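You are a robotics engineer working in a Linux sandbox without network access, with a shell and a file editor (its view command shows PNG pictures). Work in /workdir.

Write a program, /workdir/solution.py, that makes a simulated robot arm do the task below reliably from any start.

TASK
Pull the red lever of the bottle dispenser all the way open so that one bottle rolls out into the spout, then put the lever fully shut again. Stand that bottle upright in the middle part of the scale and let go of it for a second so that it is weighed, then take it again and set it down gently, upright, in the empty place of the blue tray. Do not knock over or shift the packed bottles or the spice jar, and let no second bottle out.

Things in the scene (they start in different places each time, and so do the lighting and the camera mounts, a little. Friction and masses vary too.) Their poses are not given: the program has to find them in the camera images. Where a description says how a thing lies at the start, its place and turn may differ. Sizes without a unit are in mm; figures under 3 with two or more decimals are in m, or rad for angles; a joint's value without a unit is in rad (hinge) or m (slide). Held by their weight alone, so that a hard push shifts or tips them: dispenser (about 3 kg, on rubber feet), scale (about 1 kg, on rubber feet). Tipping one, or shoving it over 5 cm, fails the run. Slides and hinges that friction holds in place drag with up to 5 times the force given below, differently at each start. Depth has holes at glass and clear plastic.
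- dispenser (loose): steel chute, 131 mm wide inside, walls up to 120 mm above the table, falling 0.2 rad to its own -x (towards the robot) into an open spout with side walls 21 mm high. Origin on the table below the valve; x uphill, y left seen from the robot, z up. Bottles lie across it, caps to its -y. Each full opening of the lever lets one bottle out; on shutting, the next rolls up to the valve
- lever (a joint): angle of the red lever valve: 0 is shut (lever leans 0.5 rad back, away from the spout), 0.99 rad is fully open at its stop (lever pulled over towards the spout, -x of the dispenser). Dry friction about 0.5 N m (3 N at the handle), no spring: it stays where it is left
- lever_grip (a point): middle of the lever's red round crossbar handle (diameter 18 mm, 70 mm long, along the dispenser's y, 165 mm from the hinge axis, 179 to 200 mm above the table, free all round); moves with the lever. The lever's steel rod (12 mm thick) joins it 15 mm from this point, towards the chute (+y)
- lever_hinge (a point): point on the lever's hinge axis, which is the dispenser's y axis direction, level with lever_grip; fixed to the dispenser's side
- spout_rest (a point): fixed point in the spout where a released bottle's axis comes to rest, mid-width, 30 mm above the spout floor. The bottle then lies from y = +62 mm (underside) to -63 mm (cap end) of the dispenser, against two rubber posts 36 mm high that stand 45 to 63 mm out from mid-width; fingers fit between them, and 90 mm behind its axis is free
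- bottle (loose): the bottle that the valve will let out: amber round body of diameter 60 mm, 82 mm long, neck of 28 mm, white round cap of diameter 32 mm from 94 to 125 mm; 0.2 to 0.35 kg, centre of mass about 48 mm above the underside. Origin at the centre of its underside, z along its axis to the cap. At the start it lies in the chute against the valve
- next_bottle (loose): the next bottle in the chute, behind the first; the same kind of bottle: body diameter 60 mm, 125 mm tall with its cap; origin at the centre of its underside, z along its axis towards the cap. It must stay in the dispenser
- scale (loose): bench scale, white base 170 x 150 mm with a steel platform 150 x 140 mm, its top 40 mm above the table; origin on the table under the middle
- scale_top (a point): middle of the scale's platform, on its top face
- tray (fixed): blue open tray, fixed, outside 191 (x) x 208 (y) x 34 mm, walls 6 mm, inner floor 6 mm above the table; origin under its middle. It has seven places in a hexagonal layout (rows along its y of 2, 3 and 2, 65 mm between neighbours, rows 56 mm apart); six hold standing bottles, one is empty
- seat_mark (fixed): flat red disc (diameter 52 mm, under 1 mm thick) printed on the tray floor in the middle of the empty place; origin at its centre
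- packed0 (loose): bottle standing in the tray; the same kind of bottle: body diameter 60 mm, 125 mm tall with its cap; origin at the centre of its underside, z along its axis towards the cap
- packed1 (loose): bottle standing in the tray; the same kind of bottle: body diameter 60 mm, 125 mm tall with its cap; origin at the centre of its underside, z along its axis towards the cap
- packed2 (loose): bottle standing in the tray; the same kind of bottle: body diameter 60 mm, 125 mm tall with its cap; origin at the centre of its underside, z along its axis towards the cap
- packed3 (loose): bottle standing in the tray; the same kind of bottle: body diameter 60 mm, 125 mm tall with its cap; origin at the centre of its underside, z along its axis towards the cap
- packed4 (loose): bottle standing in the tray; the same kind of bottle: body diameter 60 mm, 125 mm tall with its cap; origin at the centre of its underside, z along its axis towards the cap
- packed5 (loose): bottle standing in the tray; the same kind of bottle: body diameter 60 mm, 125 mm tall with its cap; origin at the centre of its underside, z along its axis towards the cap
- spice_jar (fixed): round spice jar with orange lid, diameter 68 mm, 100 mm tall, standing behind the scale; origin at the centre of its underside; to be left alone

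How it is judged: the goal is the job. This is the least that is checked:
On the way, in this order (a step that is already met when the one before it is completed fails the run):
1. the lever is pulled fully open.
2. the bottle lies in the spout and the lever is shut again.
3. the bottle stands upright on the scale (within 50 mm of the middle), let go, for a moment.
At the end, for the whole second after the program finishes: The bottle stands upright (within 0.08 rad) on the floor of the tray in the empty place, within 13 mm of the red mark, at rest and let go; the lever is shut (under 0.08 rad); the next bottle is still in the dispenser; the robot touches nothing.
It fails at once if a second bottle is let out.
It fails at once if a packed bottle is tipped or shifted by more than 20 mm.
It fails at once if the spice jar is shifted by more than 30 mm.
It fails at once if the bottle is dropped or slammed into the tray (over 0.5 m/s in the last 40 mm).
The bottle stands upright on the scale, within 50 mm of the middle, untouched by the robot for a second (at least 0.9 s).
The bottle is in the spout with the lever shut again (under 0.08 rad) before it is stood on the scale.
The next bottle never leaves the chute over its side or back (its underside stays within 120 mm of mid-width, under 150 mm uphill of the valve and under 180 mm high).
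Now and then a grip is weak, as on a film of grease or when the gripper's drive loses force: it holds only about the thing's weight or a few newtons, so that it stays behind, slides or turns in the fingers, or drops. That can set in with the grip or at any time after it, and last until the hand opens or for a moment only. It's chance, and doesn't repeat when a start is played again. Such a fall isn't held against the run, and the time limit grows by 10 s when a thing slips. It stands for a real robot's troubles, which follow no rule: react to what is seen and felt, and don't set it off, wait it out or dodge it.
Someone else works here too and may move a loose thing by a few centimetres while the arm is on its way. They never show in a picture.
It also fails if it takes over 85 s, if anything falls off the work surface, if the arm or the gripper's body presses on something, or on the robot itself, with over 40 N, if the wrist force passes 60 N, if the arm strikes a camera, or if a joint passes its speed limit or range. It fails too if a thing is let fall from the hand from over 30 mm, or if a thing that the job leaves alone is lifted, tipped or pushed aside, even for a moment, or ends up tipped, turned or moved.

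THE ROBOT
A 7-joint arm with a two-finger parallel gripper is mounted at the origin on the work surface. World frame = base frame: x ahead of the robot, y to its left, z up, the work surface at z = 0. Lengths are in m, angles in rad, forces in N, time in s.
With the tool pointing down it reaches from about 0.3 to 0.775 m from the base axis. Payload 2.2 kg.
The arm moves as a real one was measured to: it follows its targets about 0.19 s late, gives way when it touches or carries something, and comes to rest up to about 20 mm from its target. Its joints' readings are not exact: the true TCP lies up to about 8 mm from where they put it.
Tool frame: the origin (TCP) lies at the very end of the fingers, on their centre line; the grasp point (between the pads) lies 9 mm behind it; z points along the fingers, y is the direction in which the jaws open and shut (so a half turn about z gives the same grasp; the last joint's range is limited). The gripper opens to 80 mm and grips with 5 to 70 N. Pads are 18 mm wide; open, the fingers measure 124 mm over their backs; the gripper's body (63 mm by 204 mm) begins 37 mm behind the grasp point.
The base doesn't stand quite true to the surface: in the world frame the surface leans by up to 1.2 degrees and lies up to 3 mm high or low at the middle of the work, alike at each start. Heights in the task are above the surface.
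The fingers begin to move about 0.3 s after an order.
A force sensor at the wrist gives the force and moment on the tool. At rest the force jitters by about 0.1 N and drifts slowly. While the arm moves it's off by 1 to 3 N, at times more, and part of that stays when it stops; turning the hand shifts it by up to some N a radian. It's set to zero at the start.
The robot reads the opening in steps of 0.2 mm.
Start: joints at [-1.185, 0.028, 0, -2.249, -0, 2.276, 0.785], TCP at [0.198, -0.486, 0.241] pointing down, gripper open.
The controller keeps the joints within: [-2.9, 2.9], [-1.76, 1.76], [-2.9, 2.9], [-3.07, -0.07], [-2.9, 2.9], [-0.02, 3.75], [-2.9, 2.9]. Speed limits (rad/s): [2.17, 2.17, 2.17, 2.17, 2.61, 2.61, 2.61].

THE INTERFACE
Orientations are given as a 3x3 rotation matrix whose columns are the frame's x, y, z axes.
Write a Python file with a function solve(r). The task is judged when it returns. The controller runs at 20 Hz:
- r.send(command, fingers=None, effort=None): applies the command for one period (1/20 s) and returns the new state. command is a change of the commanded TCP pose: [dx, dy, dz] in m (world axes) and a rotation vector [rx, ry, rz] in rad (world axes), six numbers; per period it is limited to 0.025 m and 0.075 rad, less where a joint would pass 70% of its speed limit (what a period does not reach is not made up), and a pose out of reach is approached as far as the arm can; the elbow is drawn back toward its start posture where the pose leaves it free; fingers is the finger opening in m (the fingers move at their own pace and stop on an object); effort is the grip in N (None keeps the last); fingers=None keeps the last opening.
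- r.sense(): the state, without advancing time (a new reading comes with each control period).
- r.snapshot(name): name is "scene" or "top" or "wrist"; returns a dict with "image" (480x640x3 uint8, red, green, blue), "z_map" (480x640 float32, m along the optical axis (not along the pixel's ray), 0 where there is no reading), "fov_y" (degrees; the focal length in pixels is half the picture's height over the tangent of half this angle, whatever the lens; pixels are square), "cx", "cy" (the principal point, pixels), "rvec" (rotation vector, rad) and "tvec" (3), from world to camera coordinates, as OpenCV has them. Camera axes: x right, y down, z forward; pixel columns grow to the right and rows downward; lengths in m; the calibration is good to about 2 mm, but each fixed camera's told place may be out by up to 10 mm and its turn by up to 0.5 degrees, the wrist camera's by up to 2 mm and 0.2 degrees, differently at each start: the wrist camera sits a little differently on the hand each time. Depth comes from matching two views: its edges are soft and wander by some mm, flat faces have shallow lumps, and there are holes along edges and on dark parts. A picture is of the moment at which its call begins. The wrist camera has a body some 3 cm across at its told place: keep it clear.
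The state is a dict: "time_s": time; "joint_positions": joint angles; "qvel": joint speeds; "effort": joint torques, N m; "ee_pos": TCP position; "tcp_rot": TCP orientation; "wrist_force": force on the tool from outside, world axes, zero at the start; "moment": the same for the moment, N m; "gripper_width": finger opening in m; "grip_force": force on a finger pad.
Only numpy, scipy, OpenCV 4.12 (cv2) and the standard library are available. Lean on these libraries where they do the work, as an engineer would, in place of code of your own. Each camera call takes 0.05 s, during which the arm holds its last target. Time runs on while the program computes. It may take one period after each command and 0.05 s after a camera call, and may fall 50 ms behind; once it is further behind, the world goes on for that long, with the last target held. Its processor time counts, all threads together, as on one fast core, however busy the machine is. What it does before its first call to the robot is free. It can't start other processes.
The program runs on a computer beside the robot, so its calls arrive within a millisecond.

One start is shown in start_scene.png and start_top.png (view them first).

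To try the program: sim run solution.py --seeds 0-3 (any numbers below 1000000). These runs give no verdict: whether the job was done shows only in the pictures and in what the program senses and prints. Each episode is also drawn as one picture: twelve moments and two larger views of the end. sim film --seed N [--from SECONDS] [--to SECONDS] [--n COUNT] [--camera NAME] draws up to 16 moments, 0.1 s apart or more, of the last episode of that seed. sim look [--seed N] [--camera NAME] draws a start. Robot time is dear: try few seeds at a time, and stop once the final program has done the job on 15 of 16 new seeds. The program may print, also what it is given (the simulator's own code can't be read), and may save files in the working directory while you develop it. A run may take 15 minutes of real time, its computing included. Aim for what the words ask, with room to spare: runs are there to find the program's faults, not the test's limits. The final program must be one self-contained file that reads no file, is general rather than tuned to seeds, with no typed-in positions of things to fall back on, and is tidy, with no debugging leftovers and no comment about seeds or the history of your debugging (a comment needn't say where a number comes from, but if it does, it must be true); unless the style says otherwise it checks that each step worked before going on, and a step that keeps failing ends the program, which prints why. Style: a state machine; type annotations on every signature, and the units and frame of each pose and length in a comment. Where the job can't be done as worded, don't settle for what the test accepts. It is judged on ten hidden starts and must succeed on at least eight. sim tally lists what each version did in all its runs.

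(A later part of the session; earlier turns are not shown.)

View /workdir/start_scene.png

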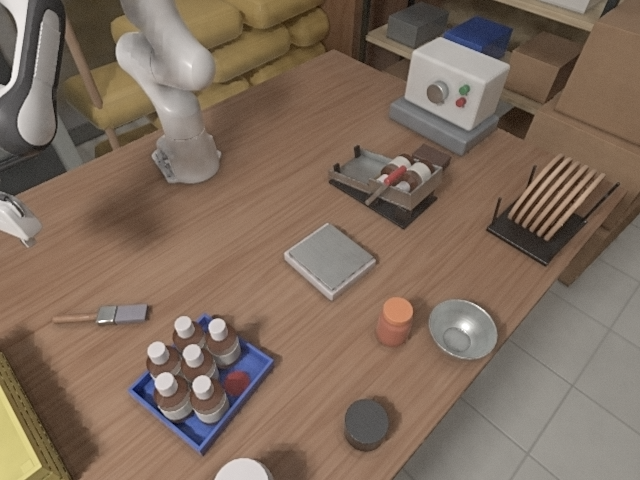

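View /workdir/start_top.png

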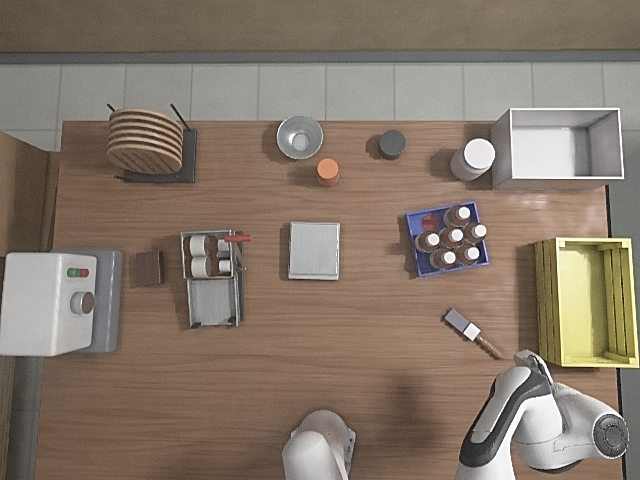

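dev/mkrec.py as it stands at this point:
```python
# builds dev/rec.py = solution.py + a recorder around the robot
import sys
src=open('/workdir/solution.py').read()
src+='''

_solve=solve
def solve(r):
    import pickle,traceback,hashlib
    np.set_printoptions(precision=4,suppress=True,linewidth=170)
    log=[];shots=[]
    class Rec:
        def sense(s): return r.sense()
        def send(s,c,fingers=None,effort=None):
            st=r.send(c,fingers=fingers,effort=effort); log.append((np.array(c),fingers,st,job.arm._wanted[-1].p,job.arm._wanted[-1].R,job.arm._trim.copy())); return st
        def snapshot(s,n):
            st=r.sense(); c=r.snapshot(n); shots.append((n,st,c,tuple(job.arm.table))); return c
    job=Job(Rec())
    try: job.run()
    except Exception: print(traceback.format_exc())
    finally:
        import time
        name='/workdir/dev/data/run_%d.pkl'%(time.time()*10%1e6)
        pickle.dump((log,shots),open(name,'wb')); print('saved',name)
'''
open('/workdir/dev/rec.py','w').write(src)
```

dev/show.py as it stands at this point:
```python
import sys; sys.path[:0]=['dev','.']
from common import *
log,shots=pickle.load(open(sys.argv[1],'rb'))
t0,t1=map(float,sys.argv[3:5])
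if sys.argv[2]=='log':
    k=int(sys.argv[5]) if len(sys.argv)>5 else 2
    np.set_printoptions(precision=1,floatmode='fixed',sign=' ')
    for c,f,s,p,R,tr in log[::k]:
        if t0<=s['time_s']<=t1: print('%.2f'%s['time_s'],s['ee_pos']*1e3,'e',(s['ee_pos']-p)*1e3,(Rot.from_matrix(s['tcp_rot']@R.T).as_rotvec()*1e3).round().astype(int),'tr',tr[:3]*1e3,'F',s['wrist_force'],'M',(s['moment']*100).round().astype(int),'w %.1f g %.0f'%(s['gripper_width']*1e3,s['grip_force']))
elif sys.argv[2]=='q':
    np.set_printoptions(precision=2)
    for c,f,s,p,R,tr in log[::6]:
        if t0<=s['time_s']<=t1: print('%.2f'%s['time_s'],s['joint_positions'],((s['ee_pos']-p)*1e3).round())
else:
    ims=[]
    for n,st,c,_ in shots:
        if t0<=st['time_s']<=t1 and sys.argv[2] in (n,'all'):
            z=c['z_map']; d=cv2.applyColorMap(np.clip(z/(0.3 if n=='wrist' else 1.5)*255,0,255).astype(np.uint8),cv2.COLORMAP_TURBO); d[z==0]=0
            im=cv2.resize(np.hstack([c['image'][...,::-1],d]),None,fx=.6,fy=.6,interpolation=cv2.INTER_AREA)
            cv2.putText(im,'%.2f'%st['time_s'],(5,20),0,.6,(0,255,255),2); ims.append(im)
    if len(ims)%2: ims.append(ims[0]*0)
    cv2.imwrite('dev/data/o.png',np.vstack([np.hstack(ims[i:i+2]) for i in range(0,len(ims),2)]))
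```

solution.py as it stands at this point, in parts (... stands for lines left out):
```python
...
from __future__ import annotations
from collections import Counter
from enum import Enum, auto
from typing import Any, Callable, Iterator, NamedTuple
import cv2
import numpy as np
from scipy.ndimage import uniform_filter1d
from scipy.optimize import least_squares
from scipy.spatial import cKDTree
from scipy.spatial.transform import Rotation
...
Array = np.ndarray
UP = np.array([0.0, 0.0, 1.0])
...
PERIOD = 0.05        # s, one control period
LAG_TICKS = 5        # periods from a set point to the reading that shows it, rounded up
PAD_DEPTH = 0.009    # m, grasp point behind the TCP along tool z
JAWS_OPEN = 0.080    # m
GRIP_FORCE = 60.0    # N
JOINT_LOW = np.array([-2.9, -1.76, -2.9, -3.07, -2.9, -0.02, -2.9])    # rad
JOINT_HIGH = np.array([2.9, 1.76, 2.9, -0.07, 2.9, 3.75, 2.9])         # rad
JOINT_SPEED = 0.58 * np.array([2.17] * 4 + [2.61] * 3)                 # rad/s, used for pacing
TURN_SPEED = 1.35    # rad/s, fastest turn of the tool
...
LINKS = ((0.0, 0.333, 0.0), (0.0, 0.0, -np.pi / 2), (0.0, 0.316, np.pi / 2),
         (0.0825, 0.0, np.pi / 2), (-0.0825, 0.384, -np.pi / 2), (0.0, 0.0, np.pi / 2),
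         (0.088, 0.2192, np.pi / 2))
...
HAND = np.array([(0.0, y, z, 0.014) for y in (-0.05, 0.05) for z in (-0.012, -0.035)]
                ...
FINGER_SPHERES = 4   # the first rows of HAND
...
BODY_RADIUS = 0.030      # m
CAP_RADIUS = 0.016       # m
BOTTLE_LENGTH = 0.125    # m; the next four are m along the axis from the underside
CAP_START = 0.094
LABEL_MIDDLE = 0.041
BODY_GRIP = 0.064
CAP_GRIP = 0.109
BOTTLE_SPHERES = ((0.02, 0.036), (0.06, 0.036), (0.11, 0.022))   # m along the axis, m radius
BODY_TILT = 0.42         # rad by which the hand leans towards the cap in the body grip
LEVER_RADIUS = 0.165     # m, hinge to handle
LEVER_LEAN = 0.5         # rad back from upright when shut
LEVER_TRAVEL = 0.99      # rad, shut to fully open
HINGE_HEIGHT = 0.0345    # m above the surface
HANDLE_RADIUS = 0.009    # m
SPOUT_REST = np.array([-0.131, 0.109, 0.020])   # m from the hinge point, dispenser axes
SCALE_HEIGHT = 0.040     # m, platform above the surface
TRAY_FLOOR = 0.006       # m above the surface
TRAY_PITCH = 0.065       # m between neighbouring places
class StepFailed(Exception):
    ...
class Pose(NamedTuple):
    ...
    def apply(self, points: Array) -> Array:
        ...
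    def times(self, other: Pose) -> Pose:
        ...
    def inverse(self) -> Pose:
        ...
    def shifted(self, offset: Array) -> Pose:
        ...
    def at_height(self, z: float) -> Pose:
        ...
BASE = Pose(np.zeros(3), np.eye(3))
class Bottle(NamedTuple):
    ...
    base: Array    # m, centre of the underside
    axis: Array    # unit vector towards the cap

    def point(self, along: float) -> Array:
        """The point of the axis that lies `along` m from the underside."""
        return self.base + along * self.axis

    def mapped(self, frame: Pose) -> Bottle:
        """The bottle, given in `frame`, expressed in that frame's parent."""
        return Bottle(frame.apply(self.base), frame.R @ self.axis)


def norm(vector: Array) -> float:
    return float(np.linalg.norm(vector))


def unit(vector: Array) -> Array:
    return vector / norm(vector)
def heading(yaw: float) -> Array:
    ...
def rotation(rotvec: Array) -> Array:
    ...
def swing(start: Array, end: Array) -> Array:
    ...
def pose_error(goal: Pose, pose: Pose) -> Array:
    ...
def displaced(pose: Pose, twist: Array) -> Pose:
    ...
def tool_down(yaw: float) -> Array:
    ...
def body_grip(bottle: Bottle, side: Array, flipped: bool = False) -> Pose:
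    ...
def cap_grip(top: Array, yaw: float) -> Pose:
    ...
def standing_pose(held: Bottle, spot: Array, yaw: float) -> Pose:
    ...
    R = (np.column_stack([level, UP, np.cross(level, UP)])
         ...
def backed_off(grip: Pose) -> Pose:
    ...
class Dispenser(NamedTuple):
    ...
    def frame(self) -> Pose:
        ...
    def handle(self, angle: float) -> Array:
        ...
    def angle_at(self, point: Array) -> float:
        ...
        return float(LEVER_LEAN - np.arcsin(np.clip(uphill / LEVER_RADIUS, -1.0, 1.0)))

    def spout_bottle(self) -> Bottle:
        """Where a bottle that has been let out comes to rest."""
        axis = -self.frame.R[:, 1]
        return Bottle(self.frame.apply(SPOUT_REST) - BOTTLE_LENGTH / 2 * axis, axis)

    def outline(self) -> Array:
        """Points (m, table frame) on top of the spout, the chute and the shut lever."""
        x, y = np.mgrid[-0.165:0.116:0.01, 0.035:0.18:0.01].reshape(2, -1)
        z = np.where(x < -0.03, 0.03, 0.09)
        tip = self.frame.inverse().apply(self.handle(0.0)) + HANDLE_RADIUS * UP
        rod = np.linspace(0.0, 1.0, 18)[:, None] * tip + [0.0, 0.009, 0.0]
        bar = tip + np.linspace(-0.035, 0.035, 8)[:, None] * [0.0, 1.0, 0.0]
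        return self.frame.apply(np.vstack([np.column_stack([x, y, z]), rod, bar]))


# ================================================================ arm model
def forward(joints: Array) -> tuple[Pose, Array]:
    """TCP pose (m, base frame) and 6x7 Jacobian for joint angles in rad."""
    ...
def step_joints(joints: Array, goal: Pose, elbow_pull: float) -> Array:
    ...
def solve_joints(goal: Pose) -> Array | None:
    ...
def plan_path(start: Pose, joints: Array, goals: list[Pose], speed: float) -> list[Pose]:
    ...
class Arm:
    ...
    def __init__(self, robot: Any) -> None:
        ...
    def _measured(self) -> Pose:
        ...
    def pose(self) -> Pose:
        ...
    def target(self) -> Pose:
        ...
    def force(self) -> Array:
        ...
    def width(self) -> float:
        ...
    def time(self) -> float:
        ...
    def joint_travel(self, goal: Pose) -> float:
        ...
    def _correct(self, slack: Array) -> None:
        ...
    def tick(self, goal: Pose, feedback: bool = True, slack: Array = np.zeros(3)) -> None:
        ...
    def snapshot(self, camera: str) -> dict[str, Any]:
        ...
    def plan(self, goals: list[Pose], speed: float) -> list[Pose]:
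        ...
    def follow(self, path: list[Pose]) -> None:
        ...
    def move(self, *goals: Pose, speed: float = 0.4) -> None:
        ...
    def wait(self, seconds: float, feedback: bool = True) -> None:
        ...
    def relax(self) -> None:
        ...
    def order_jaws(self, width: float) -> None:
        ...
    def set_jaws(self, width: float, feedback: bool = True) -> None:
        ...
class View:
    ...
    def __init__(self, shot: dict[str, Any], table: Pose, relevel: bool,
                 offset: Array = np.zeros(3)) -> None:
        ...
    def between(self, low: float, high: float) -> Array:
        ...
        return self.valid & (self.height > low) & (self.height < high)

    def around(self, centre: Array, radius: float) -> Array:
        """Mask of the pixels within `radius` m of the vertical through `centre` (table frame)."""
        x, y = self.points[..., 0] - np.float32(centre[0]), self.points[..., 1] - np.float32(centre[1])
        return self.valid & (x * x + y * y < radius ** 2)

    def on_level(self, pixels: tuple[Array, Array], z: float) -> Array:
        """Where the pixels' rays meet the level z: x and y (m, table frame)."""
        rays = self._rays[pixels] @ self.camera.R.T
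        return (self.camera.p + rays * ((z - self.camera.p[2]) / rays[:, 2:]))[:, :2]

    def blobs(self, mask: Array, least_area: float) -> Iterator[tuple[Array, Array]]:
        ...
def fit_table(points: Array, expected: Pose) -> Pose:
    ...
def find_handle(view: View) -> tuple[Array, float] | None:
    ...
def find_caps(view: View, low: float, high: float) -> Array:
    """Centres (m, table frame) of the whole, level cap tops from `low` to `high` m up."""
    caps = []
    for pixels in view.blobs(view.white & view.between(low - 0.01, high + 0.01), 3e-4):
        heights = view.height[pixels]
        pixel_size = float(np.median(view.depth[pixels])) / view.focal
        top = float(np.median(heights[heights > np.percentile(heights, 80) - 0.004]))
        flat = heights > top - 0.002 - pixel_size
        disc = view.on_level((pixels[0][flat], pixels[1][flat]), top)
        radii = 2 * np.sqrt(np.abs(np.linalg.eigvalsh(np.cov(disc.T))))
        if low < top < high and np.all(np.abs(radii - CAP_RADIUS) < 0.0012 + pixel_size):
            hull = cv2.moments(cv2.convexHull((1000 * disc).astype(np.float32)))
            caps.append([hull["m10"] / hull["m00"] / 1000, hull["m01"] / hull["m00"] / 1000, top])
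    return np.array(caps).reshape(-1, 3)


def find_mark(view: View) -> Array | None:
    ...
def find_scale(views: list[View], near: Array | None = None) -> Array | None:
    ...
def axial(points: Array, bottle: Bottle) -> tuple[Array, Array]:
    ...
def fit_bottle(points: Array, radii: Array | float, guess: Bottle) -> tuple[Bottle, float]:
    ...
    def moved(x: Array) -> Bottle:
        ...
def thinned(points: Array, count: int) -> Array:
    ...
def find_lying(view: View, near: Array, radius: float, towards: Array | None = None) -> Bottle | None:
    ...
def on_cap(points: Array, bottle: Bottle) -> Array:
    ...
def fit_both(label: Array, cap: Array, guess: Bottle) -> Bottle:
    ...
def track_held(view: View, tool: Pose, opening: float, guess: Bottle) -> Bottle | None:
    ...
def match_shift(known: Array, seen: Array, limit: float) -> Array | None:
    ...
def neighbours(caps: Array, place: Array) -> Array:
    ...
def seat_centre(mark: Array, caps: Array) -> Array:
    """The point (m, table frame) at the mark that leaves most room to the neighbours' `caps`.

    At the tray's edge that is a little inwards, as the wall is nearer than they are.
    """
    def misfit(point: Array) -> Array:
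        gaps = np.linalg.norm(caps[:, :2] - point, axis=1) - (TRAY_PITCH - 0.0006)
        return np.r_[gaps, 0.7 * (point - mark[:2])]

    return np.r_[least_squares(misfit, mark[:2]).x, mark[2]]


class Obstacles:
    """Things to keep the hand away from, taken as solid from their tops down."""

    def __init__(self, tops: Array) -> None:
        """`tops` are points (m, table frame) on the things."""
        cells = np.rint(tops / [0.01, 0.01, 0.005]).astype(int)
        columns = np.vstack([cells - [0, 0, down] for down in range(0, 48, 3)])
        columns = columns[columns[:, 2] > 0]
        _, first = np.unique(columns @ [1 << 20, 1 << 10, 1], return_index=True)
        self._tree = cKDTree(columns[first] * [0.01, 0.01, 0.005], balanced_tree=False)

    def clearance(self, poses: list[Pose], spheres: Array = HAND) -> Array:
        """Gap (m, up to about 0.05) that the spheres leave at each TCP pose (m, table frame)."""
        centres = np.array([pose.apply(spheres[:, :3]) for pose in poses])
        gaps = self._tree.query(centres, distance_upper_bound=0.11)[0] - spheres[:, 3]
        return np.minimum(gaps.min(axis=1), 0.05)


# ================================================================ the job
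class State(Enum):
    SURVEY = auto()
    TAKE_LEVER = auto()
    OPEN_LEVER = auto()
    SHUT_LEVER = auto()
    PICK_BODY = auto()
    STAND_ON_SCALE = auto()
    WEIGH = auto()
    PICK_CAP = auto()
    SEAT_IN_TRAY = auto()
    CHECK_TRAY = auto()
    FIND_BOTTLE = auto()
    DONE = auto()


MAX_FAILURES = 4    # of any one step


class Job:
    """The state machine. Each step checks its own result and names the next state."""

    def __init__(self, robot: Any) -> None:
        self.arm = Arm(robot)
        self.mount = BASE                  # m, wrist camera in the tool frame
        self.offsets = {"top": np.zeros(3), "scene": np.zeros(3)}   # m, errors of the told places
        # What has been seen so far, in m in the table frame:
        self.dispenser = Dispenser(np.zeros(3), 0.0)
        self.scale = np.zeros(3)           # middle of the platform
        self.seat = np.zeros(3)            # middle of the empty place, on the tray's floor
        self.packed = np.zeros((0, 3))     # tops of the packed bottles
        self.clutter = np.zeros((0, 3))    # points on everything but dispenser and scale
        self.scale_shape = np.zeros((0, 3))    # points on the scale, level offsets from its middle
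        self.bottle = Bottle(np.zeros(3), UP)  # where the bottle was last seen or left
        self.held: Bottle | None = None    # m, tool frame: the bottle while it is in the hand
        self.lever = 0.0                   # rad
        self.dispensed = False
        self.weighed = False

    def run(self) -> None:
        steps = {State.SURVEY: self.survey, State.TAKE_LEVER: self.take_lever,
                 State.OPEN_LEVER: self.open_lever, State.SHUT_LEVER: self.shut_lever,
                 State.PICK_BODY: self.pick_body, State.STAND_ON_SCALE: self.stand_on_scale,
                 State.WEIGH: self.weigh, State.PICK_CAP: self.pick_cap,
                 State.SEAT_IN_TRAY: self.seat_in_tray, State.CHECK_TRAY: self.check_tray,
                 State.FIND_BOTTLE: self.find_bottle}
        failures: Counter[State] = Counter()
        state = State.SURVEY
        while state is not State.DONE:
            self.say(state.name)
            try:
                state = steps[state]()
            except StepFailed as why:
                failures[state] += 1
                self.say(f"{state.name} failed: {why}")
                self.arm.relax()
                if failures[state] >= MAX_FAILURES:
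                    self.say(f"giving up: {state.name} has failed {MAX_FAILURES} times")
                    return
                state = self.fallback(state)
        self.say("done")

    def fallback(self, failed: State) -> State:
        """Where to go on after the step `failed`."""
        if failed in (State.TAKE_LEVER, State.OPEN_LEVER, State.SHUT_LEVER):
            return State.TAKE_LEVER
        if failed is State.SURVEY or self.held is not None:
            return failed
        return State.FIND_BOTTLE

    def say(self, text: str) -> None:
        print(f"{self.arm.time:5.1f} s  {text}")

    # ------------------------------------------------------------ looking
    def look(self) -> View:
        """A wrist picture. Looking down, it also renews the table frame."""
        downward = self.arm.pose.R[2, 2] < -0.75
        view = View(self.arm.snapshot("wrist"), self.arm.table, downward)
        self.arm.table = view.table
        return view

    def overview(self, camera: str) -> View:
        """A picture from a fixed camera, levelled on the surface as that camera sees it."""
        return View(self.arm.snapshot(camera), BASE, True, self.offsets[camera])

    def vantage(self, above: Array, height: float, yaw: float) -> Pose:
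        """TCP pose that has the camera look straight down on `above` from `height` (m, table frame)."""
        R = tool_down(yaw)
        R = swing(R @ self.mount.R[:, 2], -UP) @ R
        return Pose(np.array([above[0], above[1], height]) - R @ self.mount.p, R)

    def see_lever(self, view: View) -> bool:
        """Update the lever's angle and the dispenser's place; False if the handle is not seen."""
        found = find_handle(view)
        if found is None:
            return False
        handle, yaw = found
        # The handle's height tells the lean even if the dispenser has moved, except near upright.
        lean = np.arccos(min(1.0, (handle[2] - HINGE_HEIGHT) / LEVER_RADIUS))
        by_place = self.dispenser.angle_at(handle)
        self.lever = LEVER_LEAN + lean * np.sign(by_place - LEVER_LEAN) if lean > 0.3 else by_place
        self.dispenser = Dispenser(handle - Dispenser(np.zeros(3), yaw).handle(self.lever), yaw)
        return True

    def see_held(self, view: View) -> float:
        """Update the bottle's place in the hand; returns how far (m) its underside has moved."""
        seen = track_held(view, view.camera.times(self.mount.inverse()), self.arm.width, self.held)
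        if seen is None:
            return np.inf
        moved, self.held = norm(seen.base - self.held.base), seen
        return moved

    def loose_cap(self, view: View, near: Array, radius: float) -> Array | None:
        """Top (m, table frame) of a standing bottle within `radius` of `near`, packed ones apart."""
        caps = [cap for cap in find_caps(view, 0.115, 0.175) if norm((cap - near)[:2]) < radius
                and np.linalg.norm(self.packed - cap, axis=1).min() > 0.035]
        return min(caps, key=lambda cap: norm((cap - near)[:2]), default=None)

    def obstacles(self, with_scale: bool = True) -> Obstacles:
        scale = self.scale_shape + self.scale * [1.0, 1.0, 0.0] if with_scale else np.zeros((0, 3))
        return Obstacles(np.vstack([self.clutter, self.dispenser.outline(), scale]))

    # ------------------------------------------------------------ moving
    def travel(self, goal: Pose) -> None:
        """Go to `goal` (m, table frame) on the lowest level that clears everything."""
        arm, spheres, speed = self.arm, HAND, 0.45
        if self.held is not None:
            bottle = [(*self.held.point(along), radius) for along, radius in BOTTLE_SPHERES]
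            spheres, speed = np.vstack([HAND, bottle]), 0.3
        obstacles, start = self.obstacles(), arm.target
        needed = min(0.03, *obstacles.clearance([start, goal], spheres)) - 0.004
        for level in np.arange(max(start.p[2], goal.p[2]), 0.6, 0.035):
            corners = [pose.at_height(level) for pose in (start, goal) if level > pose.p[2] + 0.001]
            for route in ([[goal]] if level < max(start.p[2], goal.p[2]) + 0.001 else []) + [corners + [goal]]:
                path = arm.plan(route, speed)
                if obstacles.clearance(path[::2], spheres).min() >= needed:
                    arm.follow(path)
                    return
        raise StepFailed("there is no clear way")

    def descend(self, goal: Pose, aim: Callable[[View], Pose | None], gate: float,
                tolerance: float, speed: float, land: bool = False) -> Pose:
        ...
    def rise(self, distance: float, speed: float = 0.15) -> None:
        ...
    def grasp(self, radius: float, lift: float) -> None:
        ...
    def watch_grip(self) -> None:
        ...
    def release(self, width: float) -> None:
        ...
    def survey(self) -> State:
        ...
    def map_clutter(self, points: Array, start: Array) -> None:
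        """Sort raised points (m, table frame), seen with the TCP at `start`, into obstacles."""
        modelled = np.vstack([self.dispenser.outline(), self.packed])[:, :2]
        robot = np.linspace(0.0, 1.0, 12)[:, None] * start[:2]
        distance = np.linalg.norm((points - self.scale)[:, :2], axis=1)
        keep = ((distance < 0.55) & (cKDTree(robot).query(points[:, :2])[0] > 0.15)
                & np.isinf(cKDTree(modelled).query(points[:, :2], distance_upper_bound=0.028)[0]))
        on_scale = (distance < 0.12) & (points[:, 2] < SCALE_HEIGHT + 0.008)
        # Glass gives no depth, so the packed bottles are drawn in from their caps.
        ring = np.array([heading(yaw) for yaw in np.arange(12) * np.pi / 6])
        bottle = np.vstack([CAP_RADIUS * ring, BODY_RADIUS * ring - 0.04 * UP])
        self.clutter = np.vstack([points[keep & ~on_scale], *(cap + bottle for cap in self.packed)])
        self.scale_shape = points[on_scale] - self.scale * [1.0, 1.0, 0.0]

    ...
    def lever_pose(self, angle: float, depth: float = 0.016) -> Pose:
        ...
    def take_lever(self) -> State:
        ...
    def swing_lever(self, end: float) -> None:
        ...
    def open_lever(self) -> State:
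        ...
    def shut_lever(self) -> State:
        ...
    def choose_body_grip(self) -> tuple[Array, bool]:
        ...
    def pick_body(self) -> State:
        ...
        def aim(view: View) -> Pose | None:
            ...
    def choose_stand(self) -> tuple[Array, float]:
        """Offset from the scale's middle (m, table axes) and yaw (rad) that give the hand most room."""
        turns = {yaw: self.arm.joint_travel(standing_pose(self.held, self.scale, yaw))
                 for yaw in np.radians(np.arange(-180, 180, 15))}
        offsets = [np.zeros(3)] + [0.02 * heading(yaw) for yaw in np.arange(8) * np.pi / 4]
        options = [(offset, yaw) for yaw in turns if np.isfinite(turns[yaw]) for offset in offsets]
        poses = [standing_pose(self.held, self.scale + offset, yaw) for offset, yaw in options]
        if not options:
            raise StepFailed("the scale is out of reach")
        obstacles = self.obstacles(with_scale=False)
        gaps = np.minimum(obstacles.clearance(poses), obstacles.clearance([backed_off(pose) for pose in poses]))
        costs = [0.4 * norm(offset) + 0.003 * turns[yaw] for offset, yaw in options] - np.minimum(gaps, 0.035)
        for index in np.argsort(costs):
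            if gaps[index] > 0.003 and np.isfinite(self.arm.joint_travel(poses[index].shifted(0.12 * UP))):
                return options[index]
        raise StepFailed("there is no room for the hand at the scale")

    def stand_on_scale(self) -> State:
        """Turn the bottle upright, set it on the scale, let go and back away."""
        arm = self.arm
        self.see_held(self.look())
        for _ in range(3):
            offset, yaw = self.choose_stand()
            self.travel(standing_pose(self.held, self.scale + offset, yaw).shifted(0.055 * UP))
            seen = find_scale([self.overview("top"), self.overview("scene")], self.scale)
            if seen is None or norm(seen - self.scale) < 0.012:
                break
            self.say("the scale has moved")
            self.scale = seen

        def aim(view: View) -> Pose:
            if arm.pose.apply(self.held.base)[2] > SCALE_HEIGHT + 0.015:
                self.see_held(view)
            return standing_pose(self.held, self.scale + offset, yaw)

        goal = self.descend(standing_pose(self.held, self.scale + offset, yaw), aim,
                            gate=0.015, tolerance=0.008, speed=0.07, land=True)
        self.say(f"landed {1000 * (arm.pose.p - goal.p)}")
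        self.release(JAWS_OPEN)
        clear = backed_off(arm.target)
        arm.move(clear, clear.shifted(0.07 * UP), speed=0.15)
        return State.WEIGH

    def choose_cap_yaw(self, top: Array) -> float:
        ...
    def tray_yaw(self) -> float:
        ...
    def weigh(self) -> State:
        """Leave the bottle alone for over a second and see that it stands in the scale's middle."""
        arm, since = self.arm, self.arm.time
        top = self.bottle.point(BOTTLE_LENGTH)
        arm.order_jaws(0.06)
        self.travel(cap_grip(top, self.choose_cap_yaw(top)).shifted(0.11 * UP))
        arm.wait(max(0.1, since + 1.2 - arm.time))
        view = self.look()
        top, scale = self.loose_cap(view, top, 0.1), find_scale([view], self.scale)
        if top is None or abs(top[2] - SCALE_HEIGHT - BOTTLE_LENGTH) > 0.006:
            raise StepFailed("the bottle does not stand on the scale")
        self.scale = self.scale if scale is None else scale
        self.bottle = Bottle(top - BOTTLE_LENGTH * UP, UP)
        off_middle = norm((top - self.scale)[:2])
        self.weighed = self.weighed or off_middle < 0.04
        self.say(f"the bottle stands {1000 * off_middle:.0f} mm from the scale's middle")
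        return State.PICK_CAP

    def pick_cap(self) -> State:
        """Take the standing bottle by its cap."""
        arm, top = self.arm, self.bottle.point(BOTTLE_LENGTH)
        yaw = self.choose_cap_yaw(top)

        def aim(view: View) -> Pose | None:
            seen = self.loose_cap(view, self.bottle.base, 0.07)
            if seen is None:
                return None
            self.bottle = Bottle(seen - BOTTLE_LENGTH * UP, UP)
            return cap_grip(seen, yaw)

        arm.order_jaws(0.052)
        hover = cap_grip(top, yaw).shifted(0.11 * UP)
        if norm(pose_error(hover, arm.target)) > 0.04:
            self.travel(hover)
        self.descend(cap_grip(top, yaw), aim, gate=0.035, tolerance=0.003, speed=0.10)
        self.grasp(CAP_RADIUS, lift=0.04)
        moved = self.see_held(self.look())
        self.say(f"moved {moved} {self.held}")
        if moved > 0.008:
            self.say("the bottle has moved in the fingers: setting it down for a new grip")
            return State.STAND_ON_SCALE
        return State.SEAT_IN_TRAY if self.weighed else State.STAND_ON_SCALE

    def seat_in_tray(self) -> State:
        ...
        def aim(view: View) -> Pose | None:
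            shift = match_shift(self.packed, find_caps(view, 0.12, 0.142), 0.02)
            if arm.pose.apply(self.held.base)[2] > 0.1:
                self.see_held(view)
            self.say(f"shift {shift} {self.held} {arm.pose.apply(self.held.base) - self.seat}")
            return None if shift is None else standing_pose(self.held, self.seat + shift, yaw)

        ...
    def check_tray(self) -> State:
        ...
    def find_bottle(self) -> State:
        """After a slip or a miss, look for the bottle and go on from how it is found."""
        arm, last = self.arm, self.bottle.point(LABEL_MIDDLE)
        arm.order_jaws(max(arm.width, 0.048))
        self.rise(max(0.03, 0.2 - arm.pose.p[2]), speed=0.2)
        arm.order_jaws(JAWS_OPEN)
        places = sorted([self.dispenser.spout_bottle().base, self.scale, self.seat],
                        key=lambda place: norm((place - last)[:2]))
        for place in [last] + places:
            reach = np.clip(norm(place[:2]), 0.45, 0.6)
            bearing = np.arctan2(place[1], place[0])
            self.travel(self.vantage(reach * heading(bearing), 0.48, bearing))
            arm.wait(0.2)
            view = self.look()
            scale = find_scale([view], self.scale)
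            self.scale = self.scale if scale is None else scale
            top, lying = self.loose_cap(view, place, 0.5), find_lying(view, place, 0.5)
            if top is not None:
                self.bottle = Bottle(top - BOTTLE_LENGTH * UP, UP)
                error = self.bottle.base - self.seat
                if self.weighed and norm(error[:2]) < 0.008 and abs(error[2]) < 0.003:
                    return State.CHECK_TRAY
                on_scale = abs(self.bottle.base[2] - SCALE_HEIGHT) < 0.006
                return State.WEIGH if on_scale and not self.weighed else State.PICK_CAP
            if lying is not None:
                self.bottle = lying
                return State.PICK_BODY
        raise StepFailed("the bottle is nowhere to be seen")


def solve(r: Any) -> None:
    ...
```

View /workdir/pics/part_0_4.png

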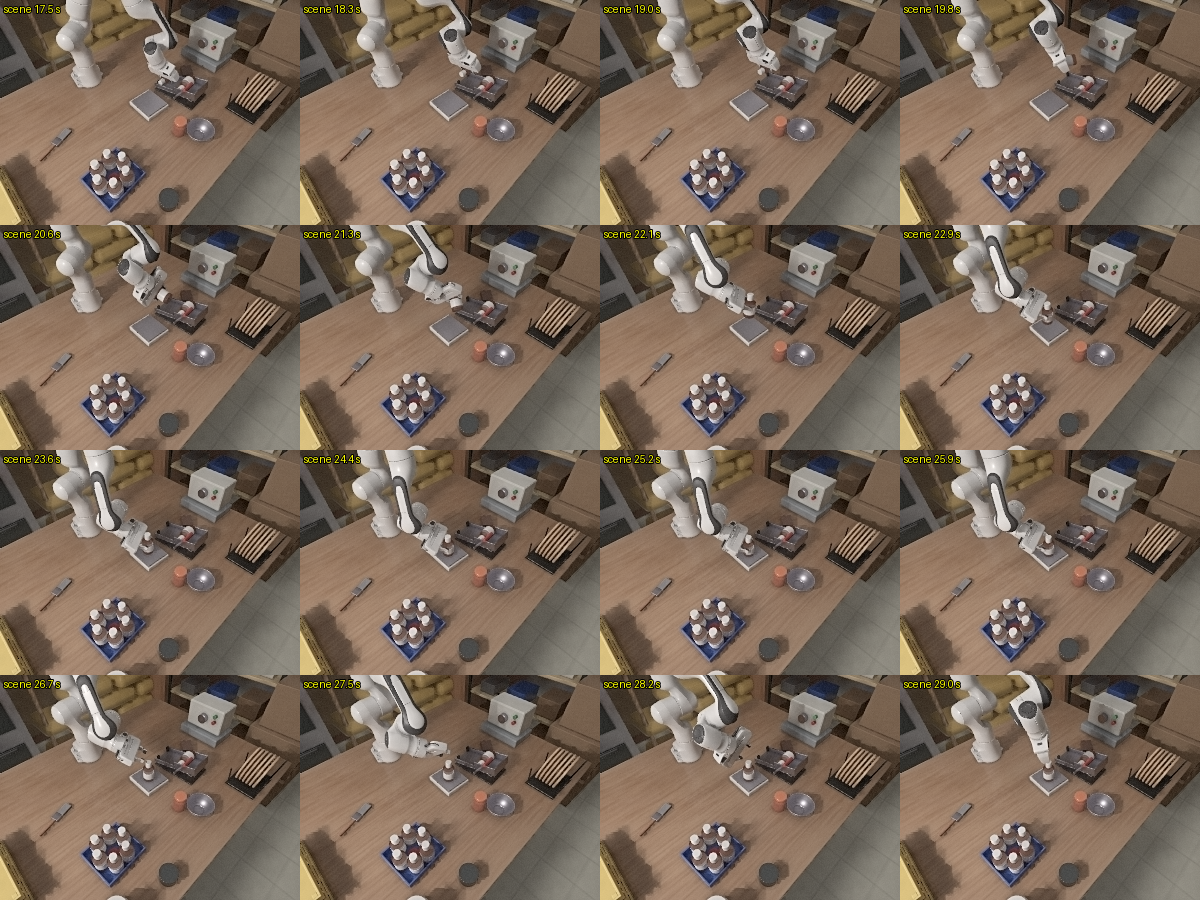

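```bash
cd /workdir; rm dev/data/run_148*.pkl; cat > dev/ed.py <<'EOF'
s=open('/workdir/solution.py').read()
def rep(a,b):
    global s
    assert s.count(a)==1,(a,s.count(a)); s=s.replace(a,b)
def swap(a,b,new):
    global s
    s=s[:s.index(a)]+new+(s[s.index(b):] if b else '')
def save(): open('/workdir/solution.py','w').write(s)
EOF
python3 - <<'EOF'
exec(open('/workdir/dev/ed.py').read())
rep('''        disc = view.on_level((pixels[0][flat], pixels[1][flat]), top)
''','''        rows, cols = pixels[0][flat], pixels[1][flat]
        if flat.sum() < 12 or view.at_border(rows, cols):
            continue
        disc = view.on_level((rows, cols), top)
''')
rep('''    def on_level(self''','''    def at_border(self, rows: Array, cols: Array) -> bool:
        """Whether any of these pixels touch the picture's edge."""
        return any(index.min() < 2 or index.max() > size - 3
                   for index, size in zip((rows, cols), self.depth.shape))

    def on_level(self''')
rep('''    def mapped(self, frame''','''    def outline(self) -> Array:
        """Points (m) round the body, the shoulder and the cap's top."""
        angles = np.arange(12) * np.pi / 6
        ring = np.column_stack([np.cos(angles), np.sin(angles)]) @ np.linalg.svd(self.axis[None])[2][1:]
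        rings = ((0.0, BODY_RADIUS), (0.04, BODY_RADIUS), (0.082, BODY_RADIUS), (BOTTLE_LENGTH, CAP_RADIUS))
        return np.vstack([self.point(along) + radius * ring for along, radius in rings])

    def mapped(self, frame''')
rep('''        ring = np.array([heading(yaw) for yaw in np.arange(12) * np.pi / 6])
        bottle = np.vstack([CAP_RADIUS * ring, BODY_RADIUS * ring - 0.04 * UP])
        self.clutter = np.vstack([points[keep & ~on_scale], *(cap + bottle for cap in self.packed)])
''','''        self.clutter = np.vstack([points[keep & ~on_scale], *(upright(cap).outline() for cap in self.packed)])
''')
rep('''def norm(vector''','''def upright(top: Array) -> Bottle:
    """The standing bottle whose cap has its top at `top` (m, table frame)."""
    return Bottle(top - BOTTLE_LENGTH * UP, UP)


def norm(vector''')
s=s.replace("Bottle(top - BOTTLE_LENGTH * UP, UP)\n        off","upright(top)\n        off").replace("self.bottle = Bottle(top - BOTTLE_LENGTH * UP, UP)","self.bottle = upright(top)").replace("Bottle(seen - BOTTLE_LENGTH * UP, UP)","upright(seen)")
swap("    def obstacles(self","    # ------------------------------------------------------------ moving",'''    def see_scale(self, views: list[View]) -> float:
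        """Update the scale's place; returns how far (m) it has moved."""
        seen = find_scale(views, self.scale)
        if seen is None:
            return 0.0
        moved, self.scale = norm(seen - self.scale), seen
        return moved

    def obstacles(self, scale: bool = True, bottle: bool = False) -> Obstacles:
        """What the hand must keep clear of, with or without the scale and the loose bottle."""
        things = [self.clutter, self.dispenser.outline()]
        if scale:
            things.append(self.scale_shape + self.scale * [1.0, 1.0, 0.0])
        if bottle:
            things.append(self.bottle.outline())
        return Obstacles(np.vstack(things))

''')
rep("obstacles, start = self.obstacles(), arm.target","obstacles, start = self.obstacles(bottle=self.dispensed and self.held is None), arm.target")
rep("self.obstacles(with_scale=False)","self.obstacles(scale=False)")
rep('''        for _ in range(3):
            offset, yaw = self.choose_stand()
            self.travel(standing_pose(self.held, self.scale + offset, yaw).shifted(0.055 * UP))
            seen = find_scale([self.overview("top"), self.overview("scene")], self.scale)
            if seen is None or norm(seen - self.scale) < 0.012:
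                break
            self.say("the scale has moved")
            self.scale = seen
''','''        self.see_scale([self.overview("top"), self.overview("scene")])
        offset, yaw = self.choose_stand()
        spot = self.scale + offset
        self.travel(standing_pose(self.held, spot, yaw).shifted(0.055 * UP))
        if self.see_scale([self.overview("top"), self.overview("scene")]) > 0.012:
            raise StepFailed("the scale has been moved")
''')
s=s.replace("standing_pose(self.held, self.scale + offset, yaw)\n\n        goal = self.descend(standing_pose(self.held, self.scale + offset, yaw), aim,","standing_pose(self.held, spot, yaw)\n\n        goal = self.descend(standing_pose(self.held, spot, yaw), aim,")
rep('''        top, scale = self.loose_cap(view, top, 0.1), find_scale([view], self.scale)
''','''        self.see_scale([view])
        top = self.loose_cap(view, top, 0.1)
''')
rep('''            raise StepFailed("the bottle does not stand on the scale")
        self.scale = self.scale if scale is None else scale
''','''            raise StepFailed("the bottle does not stand on the scale")
''')
rep('''            scale = find_scale([view], self.scale)
            self.scale = self.scale if scale is None else scale
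''','''            self.see_scale([view])
''')
rep('''            shift = match_shift(self.packed, find_caps(view, 0.12, 0.142), 0.02)
            if arm.pose.apply(self.held.base)[2] > 0.1:
                self.see_held(view)
            self.say(f"shift {shift} {self.held} {arm.pose.apply(self.held.base) - self.seat}")
''','''            underside = arm.pose.apply(self.held.base)[2]
            if underside > 0.1:    # lower down the neighbours crowd the view of the label
                self.see_held(view)
            shift = match_shift(self.packed, find_caps(view, 0.12, 0.142), 0.02) if underside > 0.025 else None
''')
rep('''        self.say(f"moved {moved} {self.held}")\n''','')
save()
EOF
cat > dev/mkrec.py <<'EOF'
# builds dev/rec.py = solution.py + a recorder around the robot (+ optional fault script)
import sys
src=open('/workdir/solution.py').read()
src+='''

def fault(job,fingers,effort): return fingers,effort
'''+(open(sys.argv[1]).read() if len(sys.argv)>1 else '')+'''
def solve(r):
    import pickle,traceback,os,time
    np.set_printoptions(precision=4,suppress=True,linewidth=170)
    log=[];shots=[]
    class Rec:
        def sense(s): return r.sense()
        def send(s,c,fingers=None,effort=None):
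            fingers,effort=fault(job,fingers,effort)
            st=r.send(c,fingers=fingers,effort=effort); log.append((np.array(c),fingers,st,job.arm._wanted[-1].p,job.arm._wanted[-1].R,job.arm._trim.copy())); return st
        def snapshot(s,n):
            st=r.sense(); c=r.snapshot(n); shots.append((n,st,c,tuple(job.arm.table))); return c
    job=Job(Rec())
    try: job.run()
    except BaseException: print(traceback.format_exc())
    finally:
        name='/workdir/dev/data/run_%d'%(time.time()*100%1e7); os.mkdir(name)
        pickle.dump(log,open(name+'/log.pkl','wb'))
        for i in range(0,len(shots),20): pickle.dump(shots[i:i+20],open(name+'/s%03d.pkl'%i,'wb'))
        print('saved',name)
'''
open('/workdir/dev/rec.py','w').write(src)
EOF
cat >> dev/common.py <<'EOF'
def load(d):
    import glob
    if not d.startswith('dev'): d='dev/data/run_'+d
    return pickle.load(open(d+'/log.pkl','rb')),sum((pickle.load(open(f,'rb')) for f in sorted(glob.glob(d+'/s*.pkl'))),[])
EOF
sed -i "s/pickle.load(open(sys.argv\[1\],'rb'))/load(sys.argv[1])/" dev/show.py; df -h /workdir | tail -1; python3 dev/mkrec.py; time sim run dev/rec.py --seeds 5-8
```

```text
/dev/vda        252G  2.3G   79G   3% /
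seed 5: ran (38.37 s, 0.62 s of it while the program computed)
  peaks (forces smoothed over 0.04 s; joint_speed as a share of its limit): {'wrist_N': 11.15, 'joint_speed': 0.57}
  printed:
      0.0 s  SURVEY
      2.0 s  TAKE_LEVER
      6.0 s  OPEN_LEVER
      9.6 s  SHUT_LEVER
     13.7 s  PICK_BODY
     18.1 s  STAND_ON_SCALE
     23.1 s  landed [ 0.8394 -2.5992 -1.8739]
     24.6 s  WEIGH
     26.1 s  the bottle stands 9 mm from the scale's middle
     26.1 s  PICK_CAP
     29.3 s  SEAT_IN_TRAY
     34.4 s  landed [ 0.2879 -0.1479  0.519 ]
     35.6 s  CHECK_TRAY
     36.9 s  the bottle stands 1.4 mm from its place's middle; the packed bottles in view have moved by up to 0.6 mm
     36.9 s  done
    saved /workdir/dev/data/run_1502076
seed 6: ran (43.35 s, 0.55 s of it while the program computed)
  peaks (forces smoothed over 0.04 s; joint_speed as a share of its limit): {'wrist_N': 12.51, 'joint_speed': 0.61}
  printed:
      0.0 s  SURVEY
      2.0 s  TAKE_LEVER
      6.2 s  OPEN_LEVER
      9.6 s  SHUT_LEVER
     13.7 s  PICK_BODY
     18.1 s  STAND_ON_SCALE
     24.2 s  landed [ 1.3953  0.1133 -3.4511]
     25.7 s  WEIGH
     30.3 s  the bottle stands 10 mm from the scale's middle
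     30.3 s  PICK_CAP
     33.4 s  SEAT_IN_TRAY
     39.5 s  landed [ 0.2212 -0.3404  0.7336]
     40.7 s  CHECK_TRAY
     41.9 s  the bottle stands 1.2 mm from its place's middle; the packed bottles in view have moved by up to 0.7 mm
     41.9 s  done
    saved /workdir/dev/data/run_1502290
seed 7: ran (42.81 s, 0.51 s of it while the program computed)
  peaks (forces smoothed over 0.04 s; joint_speed as a share of its limit): {'wrist_N': 12.13, 'joint_speed': 0.56}
  printed:
      0.0 s  SURVEY
      2.2 s  TAKE_LEVER
      6.1 s  OPEN_LEVER
      9.7 s  SHUT_LEVER
     13.7 s  PICK_BODY
     18.2 s  STAND_ON_SCALE
     24.8 s  landed [ 1.4524  0.3213 -6.0479]
     26.2 s  WEIGH
     30.2 s  the bottle stands 3 mm from the scale's middle
     30.2 s  PICK_CAP
     33.4 s  SEAT_IN_TRAY
     39.0 s  landed [ 0.185  -0.5779 -2.098 ]
     40.2 s  CHECK_TRAY
     41.4 s  the bottle stands 2.8 mm from its place's middle; the packed bottles in view have moved by up to 0.8 mm
     41.4 s  done
    saved /workdir/dev/data/run_1502198
seed 8: ran (39.51 s, 0.86 s of it while the program computed)
  peaks (forces smoothed over 0.04 s; joint_speed as a share of its limit): {'wrist_N': 10.26, 'joint_speed': 0.64}; upsets: ['scale was moved 16 mm at 19.4 s']
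  printed:
      0.0 s  SURVEY
      1.9 s  TAKE_LEVER
      6.1 s  OPEN_LEVER
      9.3 s  SHUT_LEVER
     13.6 s  PICK_BODY
     18.2 s  STAND_ON_SCALE
     20.6 s  STAND_ON_SCALE failed: the scale has been moved
     20.6 s  STAND_ON_SCALE
     24.0 s  landed [ 1.2619  0.2646 -1.3129]
     25.5 s  WEIGH
     27.0 s  the bottle stands 11 mm from the scale's middle
     27.0 s  PICK_CAP
     30.2 s  SEAT_IN_TRAY
     35.7 s  landed [-0.0538 -0.4276  0.2532]
     36.8 s  CHECK_TRAY
     38.1 s  the bottle stands 0.7 mm from its place's middle; the packed bottles in view have moved by up to 0.8 mm
     38.1 s  done
    saved /workdir/dev/data/run_1504396
seed 5 drawn, picture: /workdir/pics/film_10_5.png
seed 6 drawn, picture: /workdir/pics/film_10_6.png
seed 7 drawn, picture: /workdir/pics/film_10_7.png
seed 8 drawn, picture: /workdir/pics/film_10_8.png
4 run

real	1m40.021s
user	0m0.036s
sys	0m0.008s
```

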